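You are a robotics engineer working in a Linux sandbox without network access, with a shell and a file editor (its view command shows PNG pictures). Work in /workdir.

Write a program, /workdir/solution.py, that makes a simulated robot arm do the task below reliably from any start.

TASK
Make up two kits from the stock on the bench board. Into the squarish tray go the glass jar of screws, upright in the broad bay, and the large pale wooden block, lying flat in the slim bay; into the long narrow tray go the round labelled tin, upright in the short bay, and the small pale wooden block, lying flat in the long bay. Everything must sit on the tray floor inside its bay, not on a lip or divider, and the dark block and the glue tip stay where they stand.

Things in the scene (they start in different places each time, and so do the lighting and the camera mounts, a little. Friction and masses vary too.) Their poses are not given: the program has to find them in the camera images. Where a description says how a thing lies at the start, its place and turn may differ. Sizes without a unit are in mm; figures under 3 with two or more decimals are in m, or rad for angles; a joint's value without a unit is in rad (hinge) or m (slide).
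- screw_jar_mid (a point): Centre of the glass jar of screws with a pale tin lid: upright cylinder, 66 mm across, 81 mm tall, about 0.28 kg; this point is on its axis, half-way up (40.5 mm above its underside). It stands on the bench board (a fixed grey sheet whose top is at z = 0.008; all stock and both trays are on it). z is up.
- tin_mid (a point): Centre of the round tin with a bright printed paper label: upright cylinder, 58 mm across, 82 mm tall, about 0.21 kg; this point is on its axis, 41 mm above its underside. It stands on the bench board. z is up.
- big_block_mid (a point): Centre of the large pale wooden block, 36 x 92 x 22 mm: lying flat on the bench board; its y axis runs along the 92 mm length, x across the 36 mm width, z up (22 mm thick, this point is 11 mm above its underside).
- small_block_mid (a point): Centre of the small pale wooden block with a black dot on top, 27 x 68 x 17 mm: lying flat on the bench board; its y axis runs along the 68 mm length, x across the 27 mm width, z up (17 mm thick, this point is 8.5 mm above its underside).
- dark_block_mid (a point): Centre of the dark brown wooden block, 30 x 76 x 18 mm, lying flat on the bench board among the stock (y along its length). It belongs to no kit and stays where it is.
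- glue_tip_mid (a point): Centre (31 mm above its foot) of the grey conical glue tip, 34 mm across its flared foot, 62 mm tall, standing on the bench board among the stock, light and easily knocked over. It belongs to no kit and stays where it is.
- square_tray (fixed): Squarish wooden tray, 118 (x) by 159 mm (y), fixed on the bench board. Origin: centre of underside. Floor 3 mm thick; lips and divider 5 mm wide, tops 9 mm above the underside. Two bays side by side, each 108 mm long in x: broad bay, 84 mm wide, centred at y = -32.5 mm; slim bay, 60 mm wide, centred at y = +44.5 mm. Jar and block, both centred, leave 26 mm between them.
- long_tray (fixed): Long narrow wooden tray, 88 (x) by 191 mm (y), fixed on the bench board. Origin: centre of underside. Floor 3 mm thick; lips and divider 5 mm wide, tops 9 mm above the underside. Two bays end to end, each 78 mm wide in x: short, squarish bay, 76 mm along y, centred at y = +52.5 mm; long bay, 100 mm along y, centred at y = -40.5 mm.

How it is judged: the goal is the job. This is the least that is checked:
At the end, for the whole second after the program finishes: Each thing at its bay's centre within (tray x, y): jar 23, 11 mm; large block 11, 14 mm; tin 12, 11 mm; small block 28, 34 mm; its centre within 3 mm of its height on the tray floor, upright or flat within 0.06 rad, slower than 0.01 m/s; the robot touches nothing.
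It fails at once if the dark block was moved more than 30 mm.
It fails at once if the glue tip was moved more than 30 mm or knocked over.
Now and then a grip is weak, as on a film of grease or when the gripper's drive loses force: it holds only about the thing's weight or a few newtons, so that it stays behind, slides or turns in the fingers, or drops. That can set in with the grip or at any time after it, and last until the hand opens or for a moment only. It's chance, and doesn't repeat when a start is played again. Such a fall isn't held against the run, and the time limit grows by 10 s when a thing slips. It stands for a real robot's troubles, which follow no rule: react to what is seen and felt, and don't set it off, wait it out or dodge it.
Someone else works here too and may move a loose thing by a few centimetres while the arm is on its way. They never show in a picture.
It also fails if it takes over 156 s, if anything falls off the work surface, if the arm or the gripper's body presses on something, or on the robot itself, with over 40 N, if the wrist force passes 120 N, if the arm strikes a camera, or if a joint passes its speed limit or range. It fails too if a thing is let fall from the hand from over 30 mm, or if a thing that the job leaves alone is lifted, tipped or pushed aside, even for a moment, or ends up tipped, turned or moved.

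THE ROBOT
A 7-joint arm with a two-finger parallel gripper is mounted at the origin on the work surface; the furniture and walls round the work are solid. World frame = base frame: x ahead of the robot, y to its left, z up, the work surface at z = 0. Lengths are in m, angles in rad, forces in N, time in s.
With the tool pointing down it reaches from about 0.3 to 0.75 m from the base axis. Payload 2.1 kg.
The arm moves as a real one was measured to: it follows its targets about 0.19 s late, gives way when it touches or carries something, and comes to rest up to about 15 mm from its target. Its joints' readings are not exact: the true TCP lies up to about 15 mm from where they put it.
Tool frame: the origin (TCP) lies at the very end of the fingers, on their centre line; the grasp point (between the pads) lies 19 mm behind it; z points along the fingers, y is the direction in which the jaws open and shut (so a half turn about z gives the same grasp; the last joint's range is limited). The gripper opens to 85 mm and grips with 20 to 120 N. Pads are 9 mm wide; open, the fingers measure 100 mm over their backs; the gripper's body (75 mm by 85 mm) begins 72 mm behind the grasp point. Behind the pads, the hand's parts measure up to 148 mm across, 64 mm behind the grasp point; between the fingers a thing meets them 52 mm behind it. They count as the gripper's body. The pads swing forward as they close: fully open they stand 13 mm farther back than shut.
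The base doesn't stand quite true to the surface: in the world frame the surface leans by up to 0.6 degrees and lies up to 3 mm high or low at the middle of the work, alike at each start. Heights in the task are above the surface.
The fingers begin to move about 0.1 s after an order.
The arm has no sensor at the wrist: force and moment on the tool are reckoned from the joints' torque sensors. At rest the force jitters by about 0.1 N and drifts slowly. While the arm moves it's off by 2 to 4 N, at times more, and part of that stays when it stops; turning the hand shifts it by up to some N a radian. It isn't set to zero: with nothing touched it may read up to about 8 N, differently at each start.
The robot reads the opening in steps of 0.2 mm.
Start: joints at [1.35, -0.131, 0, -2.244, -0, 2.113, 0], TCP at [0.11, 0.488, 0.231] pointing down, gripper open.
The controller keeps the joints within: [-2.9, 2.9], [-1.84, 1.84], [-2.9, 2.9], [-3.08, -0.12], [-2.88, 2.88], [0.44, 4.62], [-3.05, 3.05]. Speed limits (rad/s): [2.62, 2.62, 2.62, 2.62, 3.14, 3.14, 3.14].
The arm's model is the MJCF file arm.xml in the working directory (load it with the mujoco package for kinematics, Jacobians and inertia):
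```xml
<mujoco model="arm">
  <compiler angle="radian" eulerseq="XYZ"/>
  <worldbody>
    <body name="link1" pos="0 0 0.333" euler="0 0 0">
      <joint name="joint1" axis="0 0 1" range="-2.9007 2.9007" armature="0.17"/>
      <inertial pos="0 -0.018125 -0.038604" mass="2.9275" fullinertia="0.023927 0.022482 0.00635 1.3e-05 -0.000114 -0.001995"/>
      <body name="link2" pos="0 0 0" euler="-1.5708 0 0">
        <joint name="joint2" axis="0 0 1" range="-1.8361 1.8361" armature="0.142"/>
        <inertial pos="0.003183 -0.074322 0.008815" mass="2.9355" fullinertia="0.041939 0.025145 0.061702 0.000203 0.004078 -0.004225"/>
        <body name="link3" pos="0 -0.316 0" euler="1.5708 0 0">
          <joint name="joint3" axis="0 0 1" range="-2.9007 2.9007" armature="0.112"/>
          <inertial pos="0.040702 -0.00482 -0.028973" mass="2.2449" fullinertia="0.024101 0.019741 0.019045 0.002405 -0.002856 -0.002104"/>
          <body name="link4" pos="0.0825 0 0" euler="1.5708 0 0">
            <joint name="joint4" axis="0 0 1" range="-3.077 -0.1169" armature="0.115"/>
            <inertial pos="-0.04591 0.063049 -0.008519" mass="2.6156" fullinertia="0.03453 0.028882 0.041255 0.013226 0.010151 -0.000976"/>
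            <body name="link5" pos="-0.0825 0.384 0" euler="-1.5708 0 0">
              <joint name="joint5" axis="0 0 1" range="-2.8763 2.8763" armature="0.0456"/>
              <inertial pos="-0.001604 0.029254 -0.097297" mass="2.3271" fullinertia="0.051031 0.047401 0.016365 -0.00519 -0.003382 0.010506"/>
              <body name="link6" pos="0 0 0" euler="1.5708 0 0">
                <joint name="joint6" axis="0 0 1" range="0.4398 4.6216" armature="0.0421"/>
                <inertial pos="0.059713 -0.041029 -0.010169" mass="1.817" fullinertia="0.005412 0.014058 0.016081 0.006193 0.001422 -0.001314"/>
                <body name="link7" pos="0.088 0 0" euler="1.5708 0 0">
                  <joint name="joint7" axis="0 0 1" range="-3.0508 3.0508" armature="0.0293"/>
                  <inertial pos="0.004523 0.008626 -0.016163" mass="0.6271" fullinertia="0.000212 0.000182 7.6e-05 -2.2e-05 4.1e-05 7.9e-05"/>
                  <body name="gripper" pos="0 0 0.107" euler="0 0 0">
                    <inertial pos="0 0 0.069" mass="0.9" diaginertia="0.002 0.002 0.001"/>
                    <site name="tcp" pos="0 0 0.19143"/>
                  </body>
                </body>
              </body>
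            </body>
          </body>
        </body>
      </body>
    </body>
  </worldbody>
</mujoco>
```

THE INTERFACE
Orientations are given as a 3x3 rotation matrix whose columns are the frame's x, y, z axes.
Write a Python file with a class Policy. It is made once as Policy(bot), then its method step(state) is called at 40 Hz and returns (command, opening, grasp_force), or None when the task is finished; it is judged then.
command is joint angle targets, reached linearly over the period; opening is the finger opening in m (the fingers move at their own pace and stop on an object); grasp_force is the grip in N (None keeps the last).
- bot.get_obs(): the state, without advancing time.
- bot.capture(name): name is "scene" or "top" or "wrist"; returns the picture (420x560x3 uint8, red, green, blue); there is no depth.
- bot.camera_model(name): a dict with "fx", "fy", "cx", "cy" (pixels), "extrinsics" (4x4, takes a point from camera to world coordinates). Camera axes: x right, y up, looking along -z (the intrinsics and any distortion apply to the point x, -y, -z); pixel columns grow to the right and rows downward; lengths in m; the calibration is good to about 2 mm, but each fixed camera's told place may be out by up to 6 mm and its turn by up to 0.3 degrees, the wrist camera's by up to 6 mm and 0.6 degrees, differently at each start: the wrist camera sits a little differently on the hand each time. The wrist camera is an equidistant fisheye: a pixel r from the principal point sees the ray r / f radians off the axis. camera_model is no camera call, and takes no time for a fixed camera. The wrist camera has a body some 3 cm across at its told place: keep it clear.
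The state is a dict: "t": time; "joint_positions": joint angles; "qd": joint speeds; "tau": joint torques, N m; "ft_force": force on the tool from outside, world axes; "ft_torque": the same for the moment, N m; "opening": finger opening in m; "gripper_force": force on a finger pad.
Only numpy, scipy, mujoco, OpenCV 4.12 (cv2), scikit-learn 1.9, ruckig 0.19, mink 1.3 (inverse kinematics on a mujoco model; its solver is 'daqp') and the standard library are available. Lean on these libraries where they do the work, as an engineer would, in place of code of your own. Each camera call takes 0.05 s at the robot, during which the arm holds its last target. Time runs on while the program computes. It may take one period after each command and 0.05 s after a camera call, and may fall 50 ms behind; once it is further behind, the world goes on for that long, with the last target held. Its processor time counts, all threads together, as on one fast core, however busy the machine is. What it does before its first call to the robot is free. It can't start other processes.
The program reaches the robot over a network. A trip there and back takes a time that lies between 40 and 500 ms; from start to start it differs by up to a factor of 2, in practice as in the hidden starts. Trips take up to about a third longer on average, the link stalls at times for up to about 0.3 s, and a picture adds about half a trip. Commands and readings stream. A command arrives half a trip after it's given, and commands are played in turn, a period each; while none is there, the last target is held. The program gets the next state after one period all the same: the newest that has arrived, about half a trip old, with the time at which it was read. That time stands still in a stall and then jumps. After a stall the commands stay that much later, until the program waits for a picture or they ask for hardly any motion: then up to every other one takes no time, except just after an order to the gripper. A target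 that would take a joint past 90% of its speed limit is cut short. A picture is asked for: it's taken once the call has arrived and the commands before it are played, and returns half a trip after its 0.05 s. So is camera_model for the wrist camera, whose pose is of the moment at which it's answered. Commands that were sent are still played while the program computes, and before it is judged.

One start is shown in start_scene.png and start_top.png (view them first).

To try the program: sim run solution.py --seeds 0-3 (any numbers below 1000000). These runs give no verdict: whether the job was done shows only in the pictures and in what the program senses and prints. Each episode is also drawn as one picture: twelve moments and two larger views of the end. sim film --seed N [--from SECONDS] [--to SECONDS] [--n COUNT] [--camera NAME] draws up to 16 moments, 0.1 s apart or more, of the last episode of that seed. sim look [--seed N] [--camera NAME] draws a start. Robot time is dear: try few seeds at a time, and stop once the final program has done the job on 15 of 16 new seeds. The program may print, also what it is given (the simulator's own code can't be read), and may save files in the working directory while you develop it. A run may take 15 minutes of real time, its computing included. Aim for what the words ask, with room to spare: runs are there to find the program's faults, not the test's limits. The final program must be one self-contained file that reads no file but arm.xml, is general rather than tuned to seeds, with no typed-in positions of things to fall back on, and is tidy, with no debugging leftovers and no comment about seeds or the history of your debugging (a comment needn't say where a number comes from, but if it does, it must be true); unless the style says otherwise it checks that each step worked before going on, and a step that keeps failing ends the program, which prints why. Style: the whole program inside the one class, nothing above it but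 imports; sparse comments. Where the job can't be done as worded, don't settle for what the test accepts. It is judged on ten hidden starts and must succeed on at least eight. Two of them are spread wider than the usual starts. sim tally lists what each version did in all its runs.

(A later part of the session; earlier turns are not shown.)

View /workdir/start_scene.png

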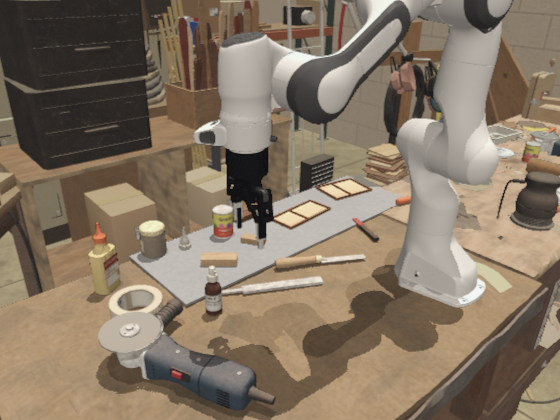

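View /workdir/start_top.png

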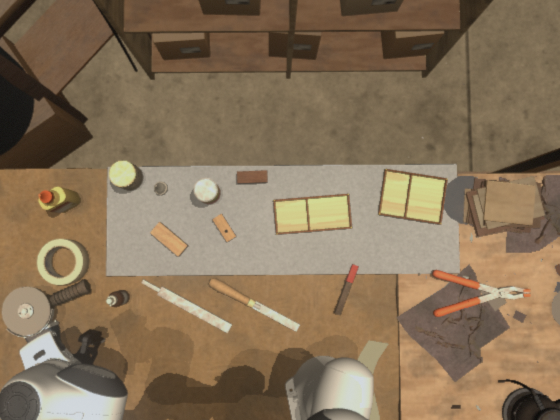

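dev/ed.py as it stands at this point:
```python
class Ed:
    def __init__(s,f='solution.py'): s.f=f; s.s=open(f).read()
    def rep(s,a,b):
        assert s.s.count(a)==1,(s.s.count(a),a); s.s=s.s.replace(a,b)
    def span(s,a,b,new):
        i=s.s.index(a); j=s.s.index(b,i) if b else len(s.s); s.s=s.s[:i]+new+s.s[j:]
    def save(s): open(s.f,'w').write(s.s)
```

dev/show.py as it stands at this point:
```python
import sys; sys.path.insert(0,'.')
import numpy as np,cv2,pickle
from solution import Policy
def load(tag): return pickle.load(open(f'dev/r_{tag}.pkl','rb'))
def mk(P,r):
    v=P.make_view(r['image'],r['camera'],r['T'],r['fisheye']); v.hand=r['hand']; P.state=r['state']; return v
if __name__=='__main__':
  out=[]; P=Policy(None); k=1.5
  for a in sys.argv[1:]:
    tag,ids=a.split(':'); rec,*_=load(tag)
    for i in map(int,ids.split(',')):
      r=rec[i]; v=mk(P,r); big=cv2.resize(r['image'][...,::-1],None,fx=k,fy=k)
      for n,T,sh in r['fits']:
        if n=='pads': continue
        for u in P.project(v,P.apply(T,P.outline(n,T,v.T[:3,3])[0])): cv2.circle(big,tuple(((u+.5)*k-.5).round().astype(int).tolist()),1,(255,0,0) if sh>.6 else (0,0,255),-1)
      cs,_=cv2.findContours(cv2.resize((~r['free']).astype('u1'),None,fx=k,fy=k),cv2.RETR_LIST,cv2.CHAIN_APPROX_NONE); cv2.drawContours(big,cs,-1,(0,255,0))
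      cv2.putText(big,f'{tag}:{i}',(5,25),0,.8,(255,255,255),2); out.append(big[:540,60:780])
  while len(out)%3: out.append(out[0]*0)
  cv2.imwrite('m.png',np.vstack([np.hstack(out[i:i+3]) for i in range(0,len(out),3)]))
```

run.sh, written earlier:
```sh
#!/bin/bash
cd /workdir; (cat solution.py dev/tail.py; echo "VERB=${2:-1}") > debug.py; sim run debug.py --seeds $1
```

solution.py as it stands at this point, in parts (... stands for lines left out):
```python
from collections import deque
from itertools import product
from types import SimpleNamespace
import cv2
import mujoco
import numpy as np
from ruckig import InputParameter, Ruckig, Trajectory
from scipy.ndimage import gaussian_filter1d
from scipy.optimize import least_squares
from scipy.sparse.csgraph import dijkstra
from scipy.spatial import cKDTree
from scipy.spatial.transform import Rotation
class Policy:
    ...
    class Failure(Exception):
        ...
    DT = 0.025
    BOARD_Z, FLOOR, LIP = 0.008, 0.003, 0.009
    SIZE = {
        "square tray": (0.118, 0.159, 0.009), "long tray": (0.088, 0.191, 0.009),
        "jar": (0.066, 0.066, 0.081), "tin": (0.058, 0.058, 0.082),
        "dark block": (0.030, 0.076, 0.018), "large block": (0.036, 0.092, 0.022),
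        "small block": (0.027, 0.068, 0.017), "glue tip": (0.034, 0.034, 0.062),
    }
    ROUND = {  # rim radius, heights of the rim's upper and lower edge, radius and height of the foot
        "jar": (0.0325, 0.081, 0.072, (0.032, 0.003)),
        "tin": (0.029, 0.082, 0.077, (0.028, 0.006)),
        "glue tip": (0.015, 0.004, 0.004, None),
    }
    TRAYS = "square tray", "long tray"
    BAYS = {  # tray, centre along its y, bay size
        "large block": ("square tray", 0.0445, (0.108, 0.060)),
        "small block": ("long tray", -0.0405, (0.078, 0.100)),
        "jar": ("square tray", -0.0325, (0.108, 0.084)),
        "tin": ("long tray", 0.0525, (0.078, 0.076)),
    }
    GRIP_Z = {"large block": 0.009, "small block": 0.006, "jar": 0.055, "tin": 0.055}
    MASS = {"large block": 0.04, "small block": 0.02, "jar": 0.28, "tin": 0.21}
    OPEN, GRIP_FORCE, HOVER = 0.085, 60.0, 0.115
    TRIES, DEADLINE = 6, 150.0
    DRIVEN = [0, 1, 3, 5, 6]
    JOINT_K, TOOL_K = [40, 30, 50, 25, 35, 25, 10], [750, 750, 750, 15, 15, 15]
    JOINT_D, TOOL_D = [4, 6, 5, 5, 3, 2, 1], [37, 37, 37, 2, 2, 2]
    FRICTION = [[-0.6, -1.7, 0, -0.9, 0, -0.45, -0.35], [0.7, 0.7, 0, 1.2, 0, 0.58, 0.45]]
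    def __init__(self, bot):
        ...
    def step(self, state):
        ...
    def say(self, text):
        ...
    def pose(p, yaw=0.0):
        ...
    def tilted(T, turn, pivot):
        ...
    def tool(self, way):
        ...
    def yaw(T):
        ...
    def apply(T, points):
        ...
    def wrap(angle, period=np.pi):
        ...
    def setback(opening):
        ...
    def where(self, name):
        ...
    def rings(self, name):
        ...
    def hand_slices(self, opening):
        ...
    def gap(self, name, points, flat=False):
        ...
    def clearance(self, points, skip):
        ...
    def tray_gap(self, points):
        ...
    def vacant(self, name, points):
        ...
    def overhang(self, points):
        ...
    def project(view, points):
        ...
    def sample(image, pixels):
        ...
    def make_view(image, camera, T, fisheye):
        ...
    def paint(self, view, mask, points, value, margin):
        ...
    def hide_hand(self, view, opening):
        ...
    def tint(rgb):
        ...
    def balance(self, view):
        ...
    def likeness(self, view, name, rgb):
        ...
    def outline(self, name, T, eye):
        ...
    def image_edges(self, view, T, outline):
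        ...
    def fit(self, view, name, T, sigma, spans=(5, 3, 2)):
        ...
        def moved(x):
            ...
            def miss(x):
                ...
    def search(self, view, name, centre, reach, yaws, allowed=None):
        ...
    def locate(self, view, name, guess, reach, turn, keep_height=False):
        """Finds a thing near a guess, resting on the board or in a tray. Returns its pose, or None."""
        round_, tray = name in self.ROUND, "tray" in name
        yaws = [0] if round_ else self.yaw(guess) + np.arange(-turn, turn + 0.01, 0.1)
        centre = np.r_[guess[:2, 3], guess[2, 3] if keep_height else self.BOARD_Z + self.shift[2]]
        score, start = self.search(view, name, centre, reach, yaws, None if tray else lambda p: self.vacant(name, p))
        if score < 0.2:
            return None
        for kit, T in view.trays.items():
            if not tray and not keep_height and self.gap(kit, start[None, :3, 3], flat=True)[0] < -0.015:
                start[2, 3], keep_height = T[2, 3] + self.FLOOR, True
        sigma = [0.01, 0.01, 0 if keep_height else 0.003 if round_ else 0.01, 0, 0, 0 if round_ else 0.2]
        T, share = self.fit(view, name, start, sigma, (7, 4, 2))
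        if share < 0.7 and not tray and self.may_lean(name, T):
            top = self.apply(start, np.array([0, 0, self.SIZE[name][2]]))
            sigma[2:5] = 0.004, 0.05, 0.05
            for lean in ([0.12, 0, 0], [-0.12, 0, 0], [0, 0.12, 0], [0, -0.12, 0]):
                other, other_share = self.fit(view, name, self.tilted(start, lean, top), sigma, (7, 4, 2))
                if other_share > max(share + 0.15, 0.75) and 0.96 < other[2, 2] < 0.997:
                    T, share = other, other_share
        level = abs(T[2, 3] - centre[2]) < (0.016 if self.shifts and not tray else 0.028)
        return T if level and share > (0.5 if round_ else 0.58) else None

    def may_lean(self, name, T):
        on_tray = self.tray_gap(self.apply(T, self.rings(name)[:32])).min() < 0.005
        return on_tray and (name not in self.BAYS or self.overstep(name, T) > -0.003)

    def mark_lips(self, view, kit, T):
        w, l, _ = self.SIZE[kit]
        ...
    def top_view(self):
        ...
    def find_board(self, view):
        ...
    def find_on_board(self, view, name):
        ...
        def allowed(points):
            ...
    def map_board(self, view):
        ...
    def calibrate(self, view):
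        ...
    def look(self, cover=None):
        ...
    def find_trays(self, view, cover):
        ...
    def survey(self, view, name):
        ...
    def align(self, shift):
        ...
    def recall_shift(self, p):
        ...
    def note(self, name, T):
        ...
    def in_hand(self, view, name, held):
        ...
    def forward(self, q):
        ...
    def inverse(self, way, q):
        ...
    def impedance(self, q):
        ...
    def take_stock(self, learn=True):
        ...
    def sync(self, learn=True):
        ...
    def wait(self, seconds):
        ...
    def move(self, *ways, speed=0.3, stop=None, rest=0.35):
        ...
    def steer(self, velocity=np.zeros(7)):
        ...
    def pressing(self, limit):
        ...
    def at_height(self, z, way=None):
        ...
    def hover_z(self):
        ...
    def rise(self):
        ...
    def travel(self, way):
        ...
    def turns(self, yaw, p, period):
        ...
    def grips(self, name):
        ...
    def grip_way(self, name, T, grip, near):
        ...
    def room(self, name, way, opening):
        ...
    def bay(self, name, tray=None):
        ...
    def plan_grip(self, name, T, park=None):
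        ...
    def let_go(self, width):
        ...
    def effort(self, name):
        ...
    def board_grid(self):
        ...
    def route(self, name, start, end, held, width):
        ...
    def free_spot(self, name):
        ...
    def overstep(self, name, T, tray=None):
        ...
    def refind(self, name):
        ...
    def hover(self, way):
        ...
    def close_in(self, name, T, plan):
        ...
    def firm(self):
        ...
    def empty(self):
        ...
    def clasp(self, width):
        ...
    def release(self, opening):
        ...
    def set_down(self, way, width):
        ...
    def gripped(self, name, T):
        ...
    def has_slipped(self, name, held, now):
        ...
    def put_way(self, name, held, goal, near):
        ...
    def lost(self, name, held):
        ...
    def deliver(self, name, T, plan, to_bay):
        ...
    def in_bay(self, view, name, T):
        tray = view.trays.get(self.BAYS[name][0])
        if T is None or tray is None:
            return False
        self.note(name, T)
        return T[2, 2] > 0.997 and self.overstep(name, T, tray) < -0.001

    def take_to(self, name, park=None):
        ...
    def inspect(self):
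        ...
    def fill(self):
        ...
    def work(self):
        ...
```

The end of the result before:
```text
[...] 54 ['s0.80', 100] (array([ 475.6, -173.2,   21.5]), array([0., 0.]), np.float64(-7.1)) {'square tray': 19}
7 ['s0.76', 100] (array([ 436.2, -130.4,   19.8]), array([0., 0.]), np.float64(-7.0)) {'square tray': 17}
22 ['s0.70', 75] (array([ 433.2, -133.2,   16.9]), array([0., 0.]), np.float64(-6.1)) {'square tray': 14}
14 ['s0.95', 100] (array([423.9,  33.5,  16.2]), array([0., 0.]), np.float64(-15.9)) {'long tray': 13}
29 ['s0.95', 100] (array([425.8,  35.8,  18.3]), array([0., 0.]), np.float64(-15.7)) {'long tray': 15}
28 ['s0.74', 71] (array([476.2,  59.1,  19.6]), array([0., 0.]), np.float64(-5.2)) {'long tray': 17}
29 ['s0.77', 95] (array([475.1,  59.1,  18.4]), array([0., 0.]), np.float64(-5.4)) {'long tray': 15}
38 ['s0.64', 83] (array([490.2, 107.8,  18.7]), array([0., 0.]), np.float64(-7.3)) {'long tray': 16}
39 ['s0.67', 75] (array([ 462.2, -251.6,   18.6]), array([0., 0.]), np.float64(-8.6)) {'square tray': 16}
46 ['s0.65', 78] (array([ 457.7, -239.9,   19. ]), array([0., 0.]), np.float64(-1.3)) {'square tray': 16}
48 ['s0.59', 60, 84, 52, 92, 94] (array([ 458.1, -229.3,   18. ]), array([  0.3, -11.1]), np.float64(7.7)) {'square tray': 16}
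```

```bash
cd /workdir; python - <<'E'
import sys; sys.path.insert(0,'dev')
from ed import Ed
e=Ed(); rep,span=e.rep,e.span
span("        if share < 0.7 and not tray and self.may_lean","        level = ",'''        if share < 0.92 and not tray and self.may_lean(name, T):
            top = self.apply(T, np.array([0, 0, self.SIZE[name][2]]))
            sigma[2:5] = 0.002, 0.05, 0.05
            leaning = [self.fit(view, name, self.tilted(self.pose([0, 0, 0.003]) @ T, lean, top), sigma)
                       for lean in ([0.11, 0, 0], [-0.11, 0, 0], [0, 0.11, 0], [0, -0.11, 0])]
            other, other_share = max(leaning, key=lambda fit: fit[1])
            if other_share > max(share + 0.08, 0.7) and 0.95 < other[2, 2] < 0.9975:
                T, share = other, other_share
''')
rep("(name not in self.BAYS or self.overstep(name, T) > -0.003)","name in self.BAYS and (name in self.ROUND or self.overstep(name, T) > -0.005)")
rep("T[2, 2] > 0.997 and","T[2, 2] > 0.9975 and")
e.save()
E
cat > dev/lean.py <<'E'
import sys; sys.path.insert(0,'dev')
from show import *
np.set_printoptions(suppress=True,linewidth=200,precision=1)
for tag in sys.argv[1:]:
  rec,log,board,half=load(tag)
  for i,r in enumerate(rec):
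   if not r['fisheye'] or r['state']['gripper_force']>1: continue
   for name in ('jar','tin'):
    P=Policy(None); P.board,P.board_half=board,half; P.map=dict(r['map']); P.shift=r['shift']; P.shifts=[1]; P.way=np.zeros(4)
    if P.overstep(name,P.where(name))>.03 or np.linalg.norm(P.where(name)[:2,3]-r['hand'][:2,3])>.06: continue
    for T in P.map.values(): T[2,3]=.008
    v=mk(P,r); P.hide_hand(v,r['state']['opening']); P.balance(v); P.find_trays(v,None)
    sh=[]; f=P.fit
    def w(*a): x=f(*a); sh.append(f'{x[1]*100:.0f}/{np.linalg.norm(x[0][:2,2]):.2f}'); return x
    P.fit=w
    T=P.locate(v,name,P.where(name),.02,.3); kit=P.BAYS[name][0]
    print(tag,i,name,*sh,'=>',None if T is None else (T[:2,2]*100,float(round(1e3*P.overstep(name,T,v.trays.get(kit)),1))))
E
python dev/lean.py a b 8005 785 1504 8959 9253 2260
```

```text
a 22 jar 91/0.00 74/0.08 85/0.12 94/0.01 89/0.01 => (array([0., 0.]), -8.7)
a 30 tin 78/0.00 90/0.10 100/0.03 81/0.06 96/0.04 => (array([0., 0.]), -6.9)
b 31 jar 77/0.00 43/0.24 69/0.08 56/0.15 85/0.02 => (array([0., 0.]), -8.5)
b 37 tin 60/0.00 90/0.05 99/0.02 72/0.12 98/0.08 => (array([0., 0.]), -7.8)
b 38 tin 83/0.00 90/0.11 100/0.02 60/0.07 100/0.03 => (array([0., 0.]), -7.3)
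b 39 jar 75/0.00 60/0.09 85/0.17 95/0.02 92/0.03 => (array([0., 0.]), -8.6)
b 41 jar 88/0.00 79/0.11 97/0.04 95/0.01 78/0.10 => (array([0., 0.]), -7.6)
b 42 jar 73/0.00 84/0.09 91/0.04 90/0.02 92/0.02 => (array([0., 0.]), -7.4)
b 43 jar 79/0.00 72/0.14 53/0.11 91/0.02 90/0.02 => (array([0., 0.]), -7.3)
b 45 jar 18/0.00 24/0.11 47/0.14 22/0.14 17/0.11 => None
b 46 jar 78/0.00 86/0.06 96/0.02 96/0.02 96/0.02 => (array([0., 0.]), -1.3)
b 47 jar 73/0.00 89/0.10 90/0.03 93/0.02 92/0.02 => (array([0., 0.]), -1.4)
b 48 jar 60/0.00 84/0.11 54/0.10 69/0.11 92/0.02 => (array([0., 0.]), -1.3)
b 49 jar 78/0.00 88/0.08 93/0.02 94/0.02 93/0.02 => (array([0., 0.]), -0.8)
b 50 jar 76/0.00 87/0.12 97/0.02 86/0.02 95/0.02 => (array([0., 0.]), -0.8)
b 51 jar 63/0.00 83/0.12 50/0.12 71/0.02 92/0.02 => (array([0., 0.]), -0.7)
8005 21 jar 67/0.00 59/0.08 80/0.04 84/0.01 82/0.01 => (array([0., 0.]), -8.8)
8005 28 tin 71/0.00 84/0.07 100/0.02 94/0.03 97/0.12 => (array([0., 0.]), -5.2)
8005 29 tin 95/0.00 => (array([0., 0.]), -5.4)
8005 30 jar 81/0.00 96/0.05 81/0.14 88/0.01 75/0.03 => (array([0., 0.]), -8.7)
785 22 jar 88/0.00 71/0.06 91/0.12 99/0.02 95/0.02 => (array([0., 0.]), -7.5)
785 28 tin 61/0.00 93/0.06 100/0.02 80/0.08 97/0.10 => (array([0., 0.]), -8.1)
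785 29 tin 80/0.00 77/0.12 100/0.03 70/0.07 75/0.05 => (array([0., 0.]), -7.7)
785 30 jar 83/0.00 97/0.02 81/0.11 96/0.02 97/0.02 => (array([0., 0.]), -7.4)
1504 26 jar 48/0.00 91/0.04 84/0.12 74/0.08 93/0.05 => None
1504 33 tin 85/0.00 90/0.03 100/0.02 100/0.01 100/0.03 => (array([0., 0.]), -7.0)
1504 34 tin 84/0.00 90/0.10 100/0.02 57/0.05 78/0.06 => (array([0., 0.]), -6.6)
1504 35 jar 88/0.00 83/0.03 77/0.13 86/0.01 94/0.02 => (array([0., 0.]), -8.8)
8959 29 jar 72/0.00 78/0.11 97/0.02 65/0.09 82/0.11 => (array([0., 0.]), -8.2)
8959 36 tin 54/0.00 78/0.11 97/0.02 71/0.11 85/0.06 => (array([0., 0.]), -8.8)
8959 37 tin 81/0.00 82/0.10 100/0.03 65/0.03 100/0.03 => (array([0., 0.]), -8.3)
8959 38 jar 78/0.00 62/0.09 91/0.17 97/0.02 88/0.04 => (array([0., 0.]), -8.3)
9253 22 jar 82/0.00 76/0.05 79/0.10 70/0.08 91/0.03 => (array([0., 0.]), -8.2)
9253 29 tin 58/0.00 92/0.04 99/0.03 86/0.05 80/0.14 => (array([0., 0.]), -8.4)
9253 30 tin 75/0.00 82/0.10 100/0.03 85/0.02 100/0.03 => (array([0., 0.]), -8.3)
9253 31 jar 77/0.00 78/0.09 91/0.13 97/0.02 96/0.04 => (array([0., 0.]), -8.4)
2260 22 jar 71/0.00 67/0.13 86/0.07 94/0.03 86/0.01 => (array([0., 0.]), -8.8)
2260 29 tin 88/0.00 82/0.06 84/0.04 82/0.03 83/0.10 => (array([0., 0.]), -7.2)
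2260 30 tin 99/0.00 => (array([0., 0.]), -6.3)
2260 31 jar 61/0.00 69/0.12 53/0.08 88/0.03 92/0.04 => (array([0., 0.]), -8.4)
```

```bash
cd /workdir; cat > dev/cyl3.py <<'E'
import sys; sys.path.insert(0,'dev')
from show import *
from scipy.optimize import minimize
import itertools
for name,G in (('jar',([.032,.0325,.033],[.07,.073],[.032],[.001,.004,.007,.01])),('tin',([.0285,.029,.0295],[.076,.079],[.028],[.004,.007,.01,.013]))):
 V=[]
 for tag in 'b 8005 785 1504 8959 9253 2260'.split():
  rec,log,board,half=load(tag)
  for i,r in enumerate(rec):
    if not r['fisheye'] or r['state']['gripper_force']>1 or (tag=='b' and i>41): continue
    P=Policy(None); P.board,P.board_half=board,half; P.map=dict(r['map']); P.shift=r['shift']; P.shifts=[1]; P.way=np.zeros(4)
    if P.overstep(name,P.where(name))>.03 or np.linalg.norm(P.where(name)[:2,3]-r['hand'][:2,3])>.06: continue
    for T in P.map.values(): T[2,3]=.008
    v=mk(P,r); P.hide_hand(v,r['state']['opening']); P.balance(v); P.find_trays(v,None); T=P.locate(v,name,P.where(name),.02,.3)
    if T is not None: V.append((v,T))
 res=[]; old=P.ROUND[name]
 for g in itertools.product(*G):
    P.ROUND[name]=(g[0],old[1],g[1],g[2:]); F=[P.fit(v,name,T,[.01,.01,0,0,0,0],(4,2)) for v,T in V]
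    res.append((round(np.mean([f[1] for f in F]),3),round(min(f[1] for f in F),2),g))
 for r in sorted(res)[::-1][:6]: print(name,len(V),*r)
E
python dev/cyl3.py
```

```text
jar 14 0.902 0.75 (0.0325, 0.07, 0.032, 0.007)
jar 14 0.899 0.75 (0.0325, 0.073, 0.032, 0.01)
jar 14 0.895 0.75 (0.0325, 0.07, 0.032, 0.01)
jar 14 0.885 0.77 (0.0325, 0.073, 0.032, 0.007)
jar 14 0.884 0.75 (0.0325, 0.07, 0.032, 0.004)
jar 14 0.875 0.79 (0.032, 0.07, 0.032, 0.01)
tin 14 0.855 0.73 (0.0285, 0.076, 0.028, 0.004)
tin 14 0.838 0.62 (0.029, 0.079, 0.028, 0.004)
tin 14 0.837 0.7 (0.029, 0.079, 0.028, 0.007)
tin 14 0.822 0.64 (0.0285, 0.079, 0.028, 0.007)
tin 14 0.818 0.64 (0.0285, 0.079, 0.028, 0.01)
tin 14 0.815 0.51 (0.0285, 0.076, 0.028, 0.007)
```

```bash
cd /workdir; python - <<'E'
import sys; sys.path.insert(0,'dev')
from ed import Ed
e=Ed(); rep,span=e.rep,e.span
rep("(0.0325, 0.081, 0.072, (0.032, 0.003))","(0.0325, 0.081, 0.071, (0.032, 0.008))")
rep("(0.029, 0.082, 0.077, (0.028, 0.006))","(0.0288, 0.082, 0.077, (0.028, 0.005))")
span("        if share < 0.92 and not tray and self.may_lean","        level = ",'''        if share < 0.92 and not tray and self.may_lean(name, T):
            T, share = self.try_leaning(view, name, T, share)
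''')
rep("    def may_lean(self",'''    def try_leaning(self, view, name, T, share):
        """Takes the thing to lean on a lip only if that fits clearly better than level."""
        top = self.apply(T, np.array([0, 0, self.SIZE[name][2]]))
        sigma = [0.01, 0.01, 0.002, 0.05, 0.05, 0 if name in self.ROUND else 0.2]
        fits = [self.fit(view, name, self.tilted(self.pose([0, 0, 0.003 * any(lean)]) @ T, lean, top), sigma)
                for lean in ([0, 0, 0], [0.11, 0, 0], [-0.11, 0, 0], [0, 0.11, 0], [0, -0.11, 0])]
        share = max([share] + [s for other, s in fits if other[2, 2] > np.cos(0.05)])
        other, other_share = max(fits, key=lambda fit: fit[1])
        return (other, other_share) if other_share > max(share + 0.1, 0.7) and other[2, 2] > 0.95 else (T, share)

    def may_lean(self''')
rep("T[2, 2] > 0.9975 and","T[2, 2] > np.cos(0.05) and")
e.save()
E
python dev/lean.py a b 8005 785 1504 8959 9253 2260 | grep -v "array(\[0., 0.\])"; time dev/run.sh 7,17,20,23,25,26 0
```

```text
b 45 jar 23/0.00 28/0.01 18/0.11 47/0.17 25/0.16 14/0.10 => None
seed 7: ran (79.15 s, 1.87 s of it while the program computed)
  peaks (forces smoothed over 0.04 s; joint_speed as a share of its limit): {'wrist_N': 15.17, 'joint_speed': 0.65}
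  printed:
       cal True 1.0 [ -68.     4.9 -171.3] [ -68.8    4.  -170.1]
       grip large block 0 0.036 0.058 yaw 0.38 -0.11 gap 40 glue tip
       lift 38
       overstep large block -7.4
      16.6 s  the large block is in its bay
       grip small block 0 0.027 0.049 yaw -0.96 -1.44 gap 28 tin
       lift 38
       overstep small block -15.2
      35.3 s  the small block is in its bay
       grip jar 0 0.066 0.085 yaw -1.18 -1.29 gap 34 tin
       lift 38
       overstep jar -8.4
      53.9 s  the jar is in its bay
       grip tin 0 0.058 0.08 yaw -1.18 0.13 gap 48 small block
       lift 38
       overstep tin -7.3
      71.2 s  the tin is in its bay
       overstep tin -6.3
       overstep small block -15.0
       overstep jar -8.3
       overstep large block -7.7
      77.6 s  both kits are made up
    tag 251 friction [[-1.05, -1.86, 0.0, 0.04, 0.0, -0.42, -0.35], [1.53, 0.21, 0.0, 2.01, 0.0, 1.05, 0.45]]
seed 17: ran (82.84 s, 2.36 s of it while the program computed)
  peaks (forces smoothed over 0.04 s; joint_speed as a share of its limit): {'wrist_N': 13.77, 'joint_speed': 0.62}
  printed:
       cal True 1.0 [ -68.     4.9 -171.3] [ -65.2    4.9 -167.4]
       grip large block 0 0.036 0.058 yaw 1.54 -0.05 gap 54 small block
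       lift 38
       overstep large block -6.1
      19.1 s  the large block is in its bay
       grip small block 0 0.027 0.049 yaw -1.46 -1.53 gap 65 dark block
       lift 38
       overstep small block -15.2
      36.0 s  the small block is in its bay
       grip jar 0 0.066 0.085 yaw -1.57 -1.63 gap 61 glue tip
       lift 38
       overstep jar -8.0
      55.1 s  the jar is in its bay
       grip tin 0 0.058 0.08 yaw -0.39 0.04 gap 32 glue tip
       lift 38
       overstep tin -7.2
      75.2 s  the tin is in its bay
       overstep tin -6.6
       overstep small block -15.1
       overstep jar -8.3
       overstep large block -6.7
      81.2 s  both kits are made up
    tag 9891 friction [[-0.75, -2.31, 0.0, -0.76, 0.0, -0.61, -0.34], [1.8, 0.3, 0.0, 1.81, 0.0, 0.97, 0.44]]
seed 20: ran (84.0 s, 2.24 s of it while the program computed)
  peaks (forces smoothed over 0.04 s; joint_speed as a share of its limit): {'wrist_N': 14.84, 'joint_speed': 0.65}; upsets: ['screw_jar was moved 26 mm at 3.3 s']
  printed:
       cal True 1.0 [ -68.     4.9 -171.3] [ -68.7    6.  -170.4]
       grip large block 0 0.036 0.058 yaw 1.93 0.01 gap 70 small block
       lift 38
       overstep large block -4.7
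      18.9 s  the large block is in its bay
       grip small block 0 0.027 0.049 yaw 0.68 -1.37 gap 34 dark block
       lift 38
       overstep small block -13.2
      36.7 s  the small block is in its bay
       grip jar 0 0.066 0.085 yaw -1.18 -1.16 gap 54 large block
       lift 38
       overstep jar -8.4
      55.2 s  the jar is in its bay
       grip tin 0 0.058 0.08 yaw -0.79 0.2 gap 44 glue tip
       lift 38
       overstep tin -5.8
      76.2 s  the tin is in its bay
       overstep tin -5.4
       overstep small block -15.2
       overstep jar -9.0
       overstep large block -1.8
      82.3 s  both kits are made up
    tag 1917 friction [[-1.13, -1.85, 0.0, -0.78, 0.0, -0.42, -0.34], [1.54, 0.59, 0.0, 1.98, 0.0, 0.83, 0.45]]
seed 23: ran (107.66 s, 2.41 s of it while the program computed)
  peaks (forces smoothed over 0.04 s; joint_speed as a share of its limit): {'wrist_N': 14.77, 'joint_speed': 0.59}; upsets: ['screw_jar was moved 27 mm at 3.3 s']
  printed:
       cal True 1.0 [ -68.     4.9 -171.3] [ -70.     6.6 -167.2]
       grip large block -0.01 0.036 0.058 yaw 0.45 -0.16 gap 23 small block
       lift 38
       overstep large block -7.9
      18.1 s  the large block is in its bay
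       grip small block 0 0.027 0.049 yaw -1.93 -1.69 gap 103 dark block
       lift 38
       weak True 29.79 17.3 0.025893000000000003
       weak False 29.93 63.9 0.022869
       overstep small block -15.3
      35.4 s  the small block is in its bay
       grip jar 0 0.066 0.085 yaw -0.79 -0.95 gap 31 tin
       lift 38
       overstep jar -7.7
      55.4 s  the jar is in its bay
      63.2 s  the fingers didn't get round the tin
      68.2 s  the fingers didn't get round the tin
      73.4 s  the fingers didn't get round the tin
      78.3 s  the fingers didn't get round the tin
      83.4 s  the fingers didn't get round the tin
       grip tin 0 0.058 0.08 yaw 0.0 0.28 gap 48 small block
       lift 38
       overstep tin -7.8
     100.3 s  the tin is in its bay
       overstep tin -7.5
       overstep small block -15.2
       overstep jar -7.9
       overstep large block -7.6
     106.1 s  both kits are made up
    tag 397 friction [[-0.71, -2.2, 0.0, -0.8, 0.0, -0.51, -0.35], [1.69, 0.03, 0.0, 1.9, 0.0, 0.75, 0.45]]
seed 25: ran (63.41 s, 3.46 s of it while the program computed)
  peaks (forces smoothed over 0.04 s; joint_speed as a share of its limit): {'wrist_N': 12.79, 'joint_speed': 0.47}
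  printed:
       cal False 0.87 [ -68.     4.9 -171.3] [ -68.     4.9 -171.3]
       cal True 0.92 [ -68.     4.9 -171.3] [ -71.3    1.7 -171.7]
       grip large block 0 0.036 0.058 yaw 2.2 -0.05 gap 43 jar
      11.4 s  no firm grip on the large block
       lift 38
      23.3 s  the large block isn't seen to be seated in its bay
       grip large block 0 0.036 0.058 yaw -0.04 -0.05 gap 167 small block
       lift 38
      35.9 s  the large block isn't seen to be seated in its bay
      37.8 s  the large block isn't seen where it was
      45.0 s  the large block isn't seen where it was
      51.8 s  the large block isn't seen where it was
      58.4 s  the large block isn't seen where it was
    Stopped: the large block couldn't be placed in 6 tries
    tag 6000 friction [[-1.04, -1.23, 0.0, -0.08, 0.0, -0.38, -0.35], [0.99, -0.06, 0.0, 2.19, 0.0, 0.76, 0.45]]
seed 26: ran (76.15 s, 2.17 s of it while the program computed)
  peaks (forces smoothed over 0.04 s; joint_speed as a share of its limit): {'wrist_N': 16.58, 'joint_speed': 0.54}
  printed:
       cal True 1.0 [ -68.     4.9 -171.3] [ -73.3    4.4 -169.7]
       grip large block 0 0.036 0.058 yaw 1.47 0.08 gap 33 small block
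       lift 38
       weak True 10.83 15.8 0.035154000000000005
       weak False 10.93 60.3 0.031941000000000004
       overstep large block -5.5
      16.7 s  the large block is in its bay
       grip small block 0 0.027 0.049 yaw 0.49 -1.71 gap 41 dark block
       lift 38
       weak True 26.44 17.8 0.025893000000000003
       weak False 26.56 64.2 0.023058000000000002
       overstep small block -15.2
      33.1 s  the small block is in its bay
       grip tin 0 0.058 0.08 yaw -0.79 0.26 gap 46 jar
       lift 38
       overstep tin -8.2
      49.5 s  the tin is in its bay
       grip jar 0 0.066 0.085 yaw 0.0 -0.31 gap 43 large block
       lift 38
       overstep jar -8.1
      68.6 s  the jar is in its bay
       overstep jar -8.1
       overstep large block -5.4
       overstep tin -8.1
       overstep small block -15.3
      74.6 s  both kits are made up
    tag 7036 friction [[-0.78, -1.97, 0.0, -0.76, 0.0, -0.49, -0.35], [0.93, 0.3, 0.0, 1.73, 0.0, 0.73, 0.45]]
seed 7 drawn, picture: /workdir/pics/film_25_7.png
seed 17 drawn, picture: /workdir/pics/film_25_17.png
seed 20 drawn, picture: /workdir/pics/film_25_20.png
seed 23 drawn, picture: /workdir/pics/film_25_23.png
seed 25 drawn, picture: /workdir/pics/film_25_25.png
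seed 26 drawn, picture: /workdir/pics/film_25_26.png
6 run

real	5m42.551s
user	0m0.041s
sys	0m0.036s
```

```bash
cd /workdir; grep -B9 "didn't get" dev/log_397.txt | head -34 | cut -c1-150; sed -n '20,75p' dev/log_6000.txt | cut -c1-170; tail -12 dev/log_1917.txt | cut -c1-120
```

```text
         jar [0.3 0.1 3. ] z 18.5 [0.93]
   overstep jar -7.7
  55.4 s  the jar is in its bay
   59.7 look#21 at [ 0.524  0.478  0.13  -0.785] err [-2.4 -2.   0.5  0.4] tilt [  8. -17.] Fz 0.1 op 85.0 0
         tin [ 0.4 -0.9  2.3] z 17.2 [0.73]
   61.5 look#22 at [ 0.527  0.479  0.106 -0.393] err [ 0.  -0.1 -0.8 -0.6] tilt [ 14. -13.] Fz 0.2 op 79.9 0
         tin [-0.5  1.2  0.2] z 17.4 [0.65]
   63.2 look#23 at [ 0.528  0.479  0.068 -0.393] err [ 1.  -1.2 -0.1 -0.2] tilt [ 15. -14.] Fz -0.7 op 79.9 0
         tin None z None [0.44]
  63.2 s  the fingers didn't get round the tin
   65.2 look#24 at [ 0.528  0.48   0.133 -0.393] err [ 1.4  0.   2.5 -0.3] tilt [ 12. -14.] Fz -0.1 op 85.0 0
         tin [ 0.6 -0.5  0.8] z 16.8 [0.71]
   66.6 look#25 at [ 0.528  0.479  0.106 -0.393] err [ 0.5 -0.6 -0.4 -0.1] tilt [ 14. -14.] Fz 0.6 op 79.9 0
         tin [-0.6  0.4  0.6] z 17.4 [0.64]
   68.2 look#26 at [ 0.527  0.48   0.068 -0.393] err [ 0.5 -0.7  0.1 -0.2] tilt [ 15. -15.] Fz -0.4 op 79.9 0
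         tin None z None [0.44]
  68.2 s  the fingers didn't get round the tin
   70.2 look#27 at [ 0.527  0.48   0.135 -0.393] err [ 0.6 -0.2  3.5 -0.3] tilt [ 13. -14.] Fz -0.6 op 85.0 0
         tin [ 0.7 -0.6  0.9] z 17.1 [0.68]
   71.7 look#28 at [ 0.527  0.48   0.107 -0.393] err [ 0.1 -0.  -0.6  0.2] tilt [ 14. -14.] Fz 0.2 op 79.9 0
         tin [-0.7  0.5  0.6] z 17.7 [0.61]
   73.4 look#29 at [ 0.527  0.48   0.068 -0.393] err [ 0.6 -0.6  0.2 -0.3] tilt [ 15. -15.] Fz -0.7 op 79.9 0
         tin None z None [0.44]
  73.4 s  the fingers didn't get round the tin
   75.3 look#30 at [ 0.527  0.48   0.134 -0.393] err [ 0.4 -0.4  2.7 -0.3] tilt [ 13. -15.] Fz -1.3 op 85.0 0
         tin [ 0.9 -0.7  0.6] z 16.9 [0.68]
   76.8 look#31 at [ 0.527  0.48   0.106 -0.392] err [-0.2  0.2 -0.6  0.3] tilt [ 15. -15.] Fz 0.4 op 79.9 0
         tin [-0.7  0.5  0.6] z 17.6 [0.62]
   78.3 look#32 at [ 0.527  0.48   0.068 -0.393] err [ 0.7 -0.7  0.1 -0.4] tilt [ 16. -16.] Fz 0.2 op 79.9 0
         tin None z None [0.43]
  78.3 s  the fingers didn't get round the tin
   80.3 look#33 at [ 0.527  0.48   0.134 -0.393] err [ 0.6 -0.4  2.7 -0.3] tilt [ 13. -15.] Fz -1.6 op 85.0 0
         tin [ 1.1 -0.7  0.6] z 17.0 [0.67]
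   81.7 look#34 at [ 0.527  0.48   0.107 -0.392] err [-0.2  0.2 -0.4  0.4] tilt [ 15. -15.] Fz -0.8 op 79.9 0
   lift 38
   13.9 look#6 at [0.461 0.245 0.067 2.202] err [ 0.  -0.1  2.3 -0.4] tilt [-0. -1.] Fz -0.8 op 32.7 61
         held [1.3 0.  9.4] (array([ 1.1, -0.1,  9.3]), array([-0.,  0.])) [1.0]
         square tray [ 0.2 -3.5  7.7] z 18.5 [0.94]
   18.1 look#7 at [ 0.393 -0.177  0.066 -0.052] err [-1.1  0.9  0.6  0.8] tilt [ 2. -1.] Fz -0.1 op 32.7 61
         held [ 1.1 -0.1  9.3] (array([0.9, 0.3, 9.3]), array([-0.,  0.])) [0.77]
         square tray [ 0.3 -0.1 -1.2] z 17.4 [0.85]
   19.3 look#8 at [ 0.395 -0.179  0.051 -0.046] err [ 0.9  3.  -0.3  1.3] tilt [ 3. -1.] Fz 0.4 op 32.7 61
         held [ 1.1 -0.1  9.3] (array([1. , 0. , 9.3]), array([-0.,  0.])) [0.79]
   20.6 sync [ 0.3966 -0.1804  0.0288 -0.0447] err [2.4 1.7 5.1 1.2] F [-0.1 -0.9  2.9] op 32.7 61
   21.5 sync [ 0.3985 -0.1812  0.0288 -0.0445] err [ 2.  -0.9 10.1  0.1] F [-1.  -0.5  6.5] op 32.7 61
         square tray [-0.5 -1.1 -0.9] z 16.4 [0.81]
   23.3 look#9 at [ 0.401 -0.182  0.077 -0.045] err [ 2.2 -0.6  3.3 -0.1] tilt [ 2. -1.] Fz -0.2 op 44.0 0
         large block [-1.1 -3.5  7.5] z 23.9 [0.5, 0.77, 0.87, 0.89, 0.82, 0.53]
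  23.3 s  the large block isn't seen to be seated in its bay
         square tray [-1.1 -2.6 -1.4] z 16.2 [0.81]
   25.1 look#10 at [ 0.4   -0.183  0.133 -0.04 ] err [2.1 2.4 0.7 2. ] tilt [0. 2.] Fz -0.4 op 85.0 0
         large block [-0.1  5.1  7.3] z 23.5 [0.48, 0.73, 0.89, 0.89, 0.84, 0.61]
         square tray [1.3 2.5 0.2] z 16.3 [0.76]
   26.9 look#11 at [ 0.396 -0.184  0.051 -0.042] err [-0.9  0.5 -2.8 -0.1] tilt [ 3. -2.] Fz 0.7 op 58.0 0
         large block [ 2.   0.  -4.1] z 19.3 [0.59, 0.79, 0.83, 0.87, 0.84, 0.86]
         square tray None z None [0.57]
   28.4 look#12 at [ 0.399 -0.18   0.028 -0.028] err [-0.   2.4  1.1  2.4] tilt [ 3. -3.] Fz 0.3 op 58.0 0
         large block [1.  0.7 0. ] z 19.3 [0.56, 0.88, 0.86, 0.79, 0.9, 0.88]
   grip large block 0 0.036 0.058 yaw -0.04 -0.05 gap 167 small block
   29.3 sync [ 0.4002 -0.1807  0.0291 -0.0281] err [ 1.1 -0.6  0.7 -0.3] F [-1.1  0.4 -0.4] op 32.7 61
   lift 38
         square tray [-0.3 -0.5  0.4] z 16.7 [0.8]
   30.6 look#13 at [ 0.402 -0.181  0.068 -0.028] err [ 1.3 -0.2  1.2 -0. ] tilt [-2.  1.] Fz -1.1 op 32.7 61
         held [-0.2  0.   9.8] (array([0.3, 0.1, 9.8]), array([0., 0.])) [0.77]
         square tray [ 0.  -0.1 -0.2] z 16.5 [0.93]
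   31.7 look#14 at [ 0.397 -0.187  0.066 -0.041] err [ 2.5 -1.8 -1.2 -0.5] tilt [-0.  0.] Fz -0.7 op 32.7 61
         held [0.3 0.1 9.8] (array([0.3, 0.1, 9.8]), array([0., 0.])) [1.0]
         square tray [0.4 0.7 0.3] z 16.8 [0.81]
   33.0 look#15 at [ 0.395 -0.181  0.05  -0.035] err [0.4 1.4 0.2 1.7] tilt [ 3. -2.] Fz 0.6 op 32.7 61
         held [0.3 0.1 9.8] (array([0.4, 0.1, 9.8]), array([0., 0.])) [0.79]
   34.2 sync [ 0.3962 -0.1822  0.0289 -0.0341] err [ 1.2 -0.   5.3 -0.4] F [-0.4 -0.3  5.8] op 32.7 61
         square tray [-0.7 -0.8 -0.3] z 16.5 [0.81]
   35.9 look#16 at [ 0.397 -0.182  0.077 -0.034] err [ 0.9  0.1  2.8 -0.1] tilt [1. 0.] Fz 0.3 op 44.0 0
         large block None z None [0.48]
  35.9 s  the large block isn't seen to be seated in its bay
         square tray [-1.  -1.9 -0.6] z 16.2 [0.8]
   37.8 look#17 at [ 0.396 -0.183  0.133 -0.044] err [-0.1 -0.3  1.3 -0.2] tilt [1. 2.] Fz 0.5 op 85.0 0
         large block None z None [0.52]
         large block None z None [0.47, 0.45, 0.53, 0.47, 0.51, 0.52]
  37.8 s  the large block isn't seen where it was
         long tray [ 3.8  3.  -0.2] z 15.5 [0.94]
   45.0 look#19 at [0.42  0.075 0.127 1.679] err [-0.9 -2.2 -3.6 10.9] tilt [-2.  4.] Fz 0.3 op 85.0 0
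         large block None z None [0.09, 0.23, 0.2, 0.29, 0.11, 0.17]
         large block None z None [0.26, 0.17, 0.26, 0.17, 0.14, 0.2]
  45.0 s  the large block isn't seen where it was
         long tray [ 0.2  0.1 -0.2] z 15.3 [0.93]
   51.8 look#21 at [0.424 0.078 0.128 1.682] err [-0.2 -1.5 -2.9 12.2] tilt [-1.  5.] Fz 1.4 op 85.0 0
         large block None z None [0.11, 0.09, 0.14, 0.06, 0.21, 0.11]
         large block None z None [0.23, 0.23, 0.23, 0.23, 0.23, 0.28]
  51.8 s  the large block isn't seen where it was
   78.8 look#30 at [ 0.421 -0.222  0.131  1.766] err [-2.6  2.2  1.2 -0.9] tilt [-3.  3.] Fz 0.0 op 85.0 0
         tin [0.8 0.6 3. ] z 17.8 [0.94]
   overstep tin -5.4
         small block [-0.5  2.   3. ] z 17.8 [0.88]
   overstep small block -15.2
         square tray [-0.6 -1.3 -0.2] z 13.1 [0.98]
   82.3 look#31 at [ 0.45  -0.031  0.13  -1.554] err [1.9 2.3 1.8 2.3] tilt [-0.  4.] Fz 0.6 op 85.0 0
         jar [0.5 0.6 3. ] z 16.1 [0.81, 0.94, 0.95, 0.92, 0.94, 0.95]
   overstep jar -9.0
         large block [-0.3 -5.5  3. ] z 16.1 [0.62, 0.49, 0.56, 0.71, 0.59, 0.59]
   overstep large block -1.8
  82.3 s  both kits are made up
```

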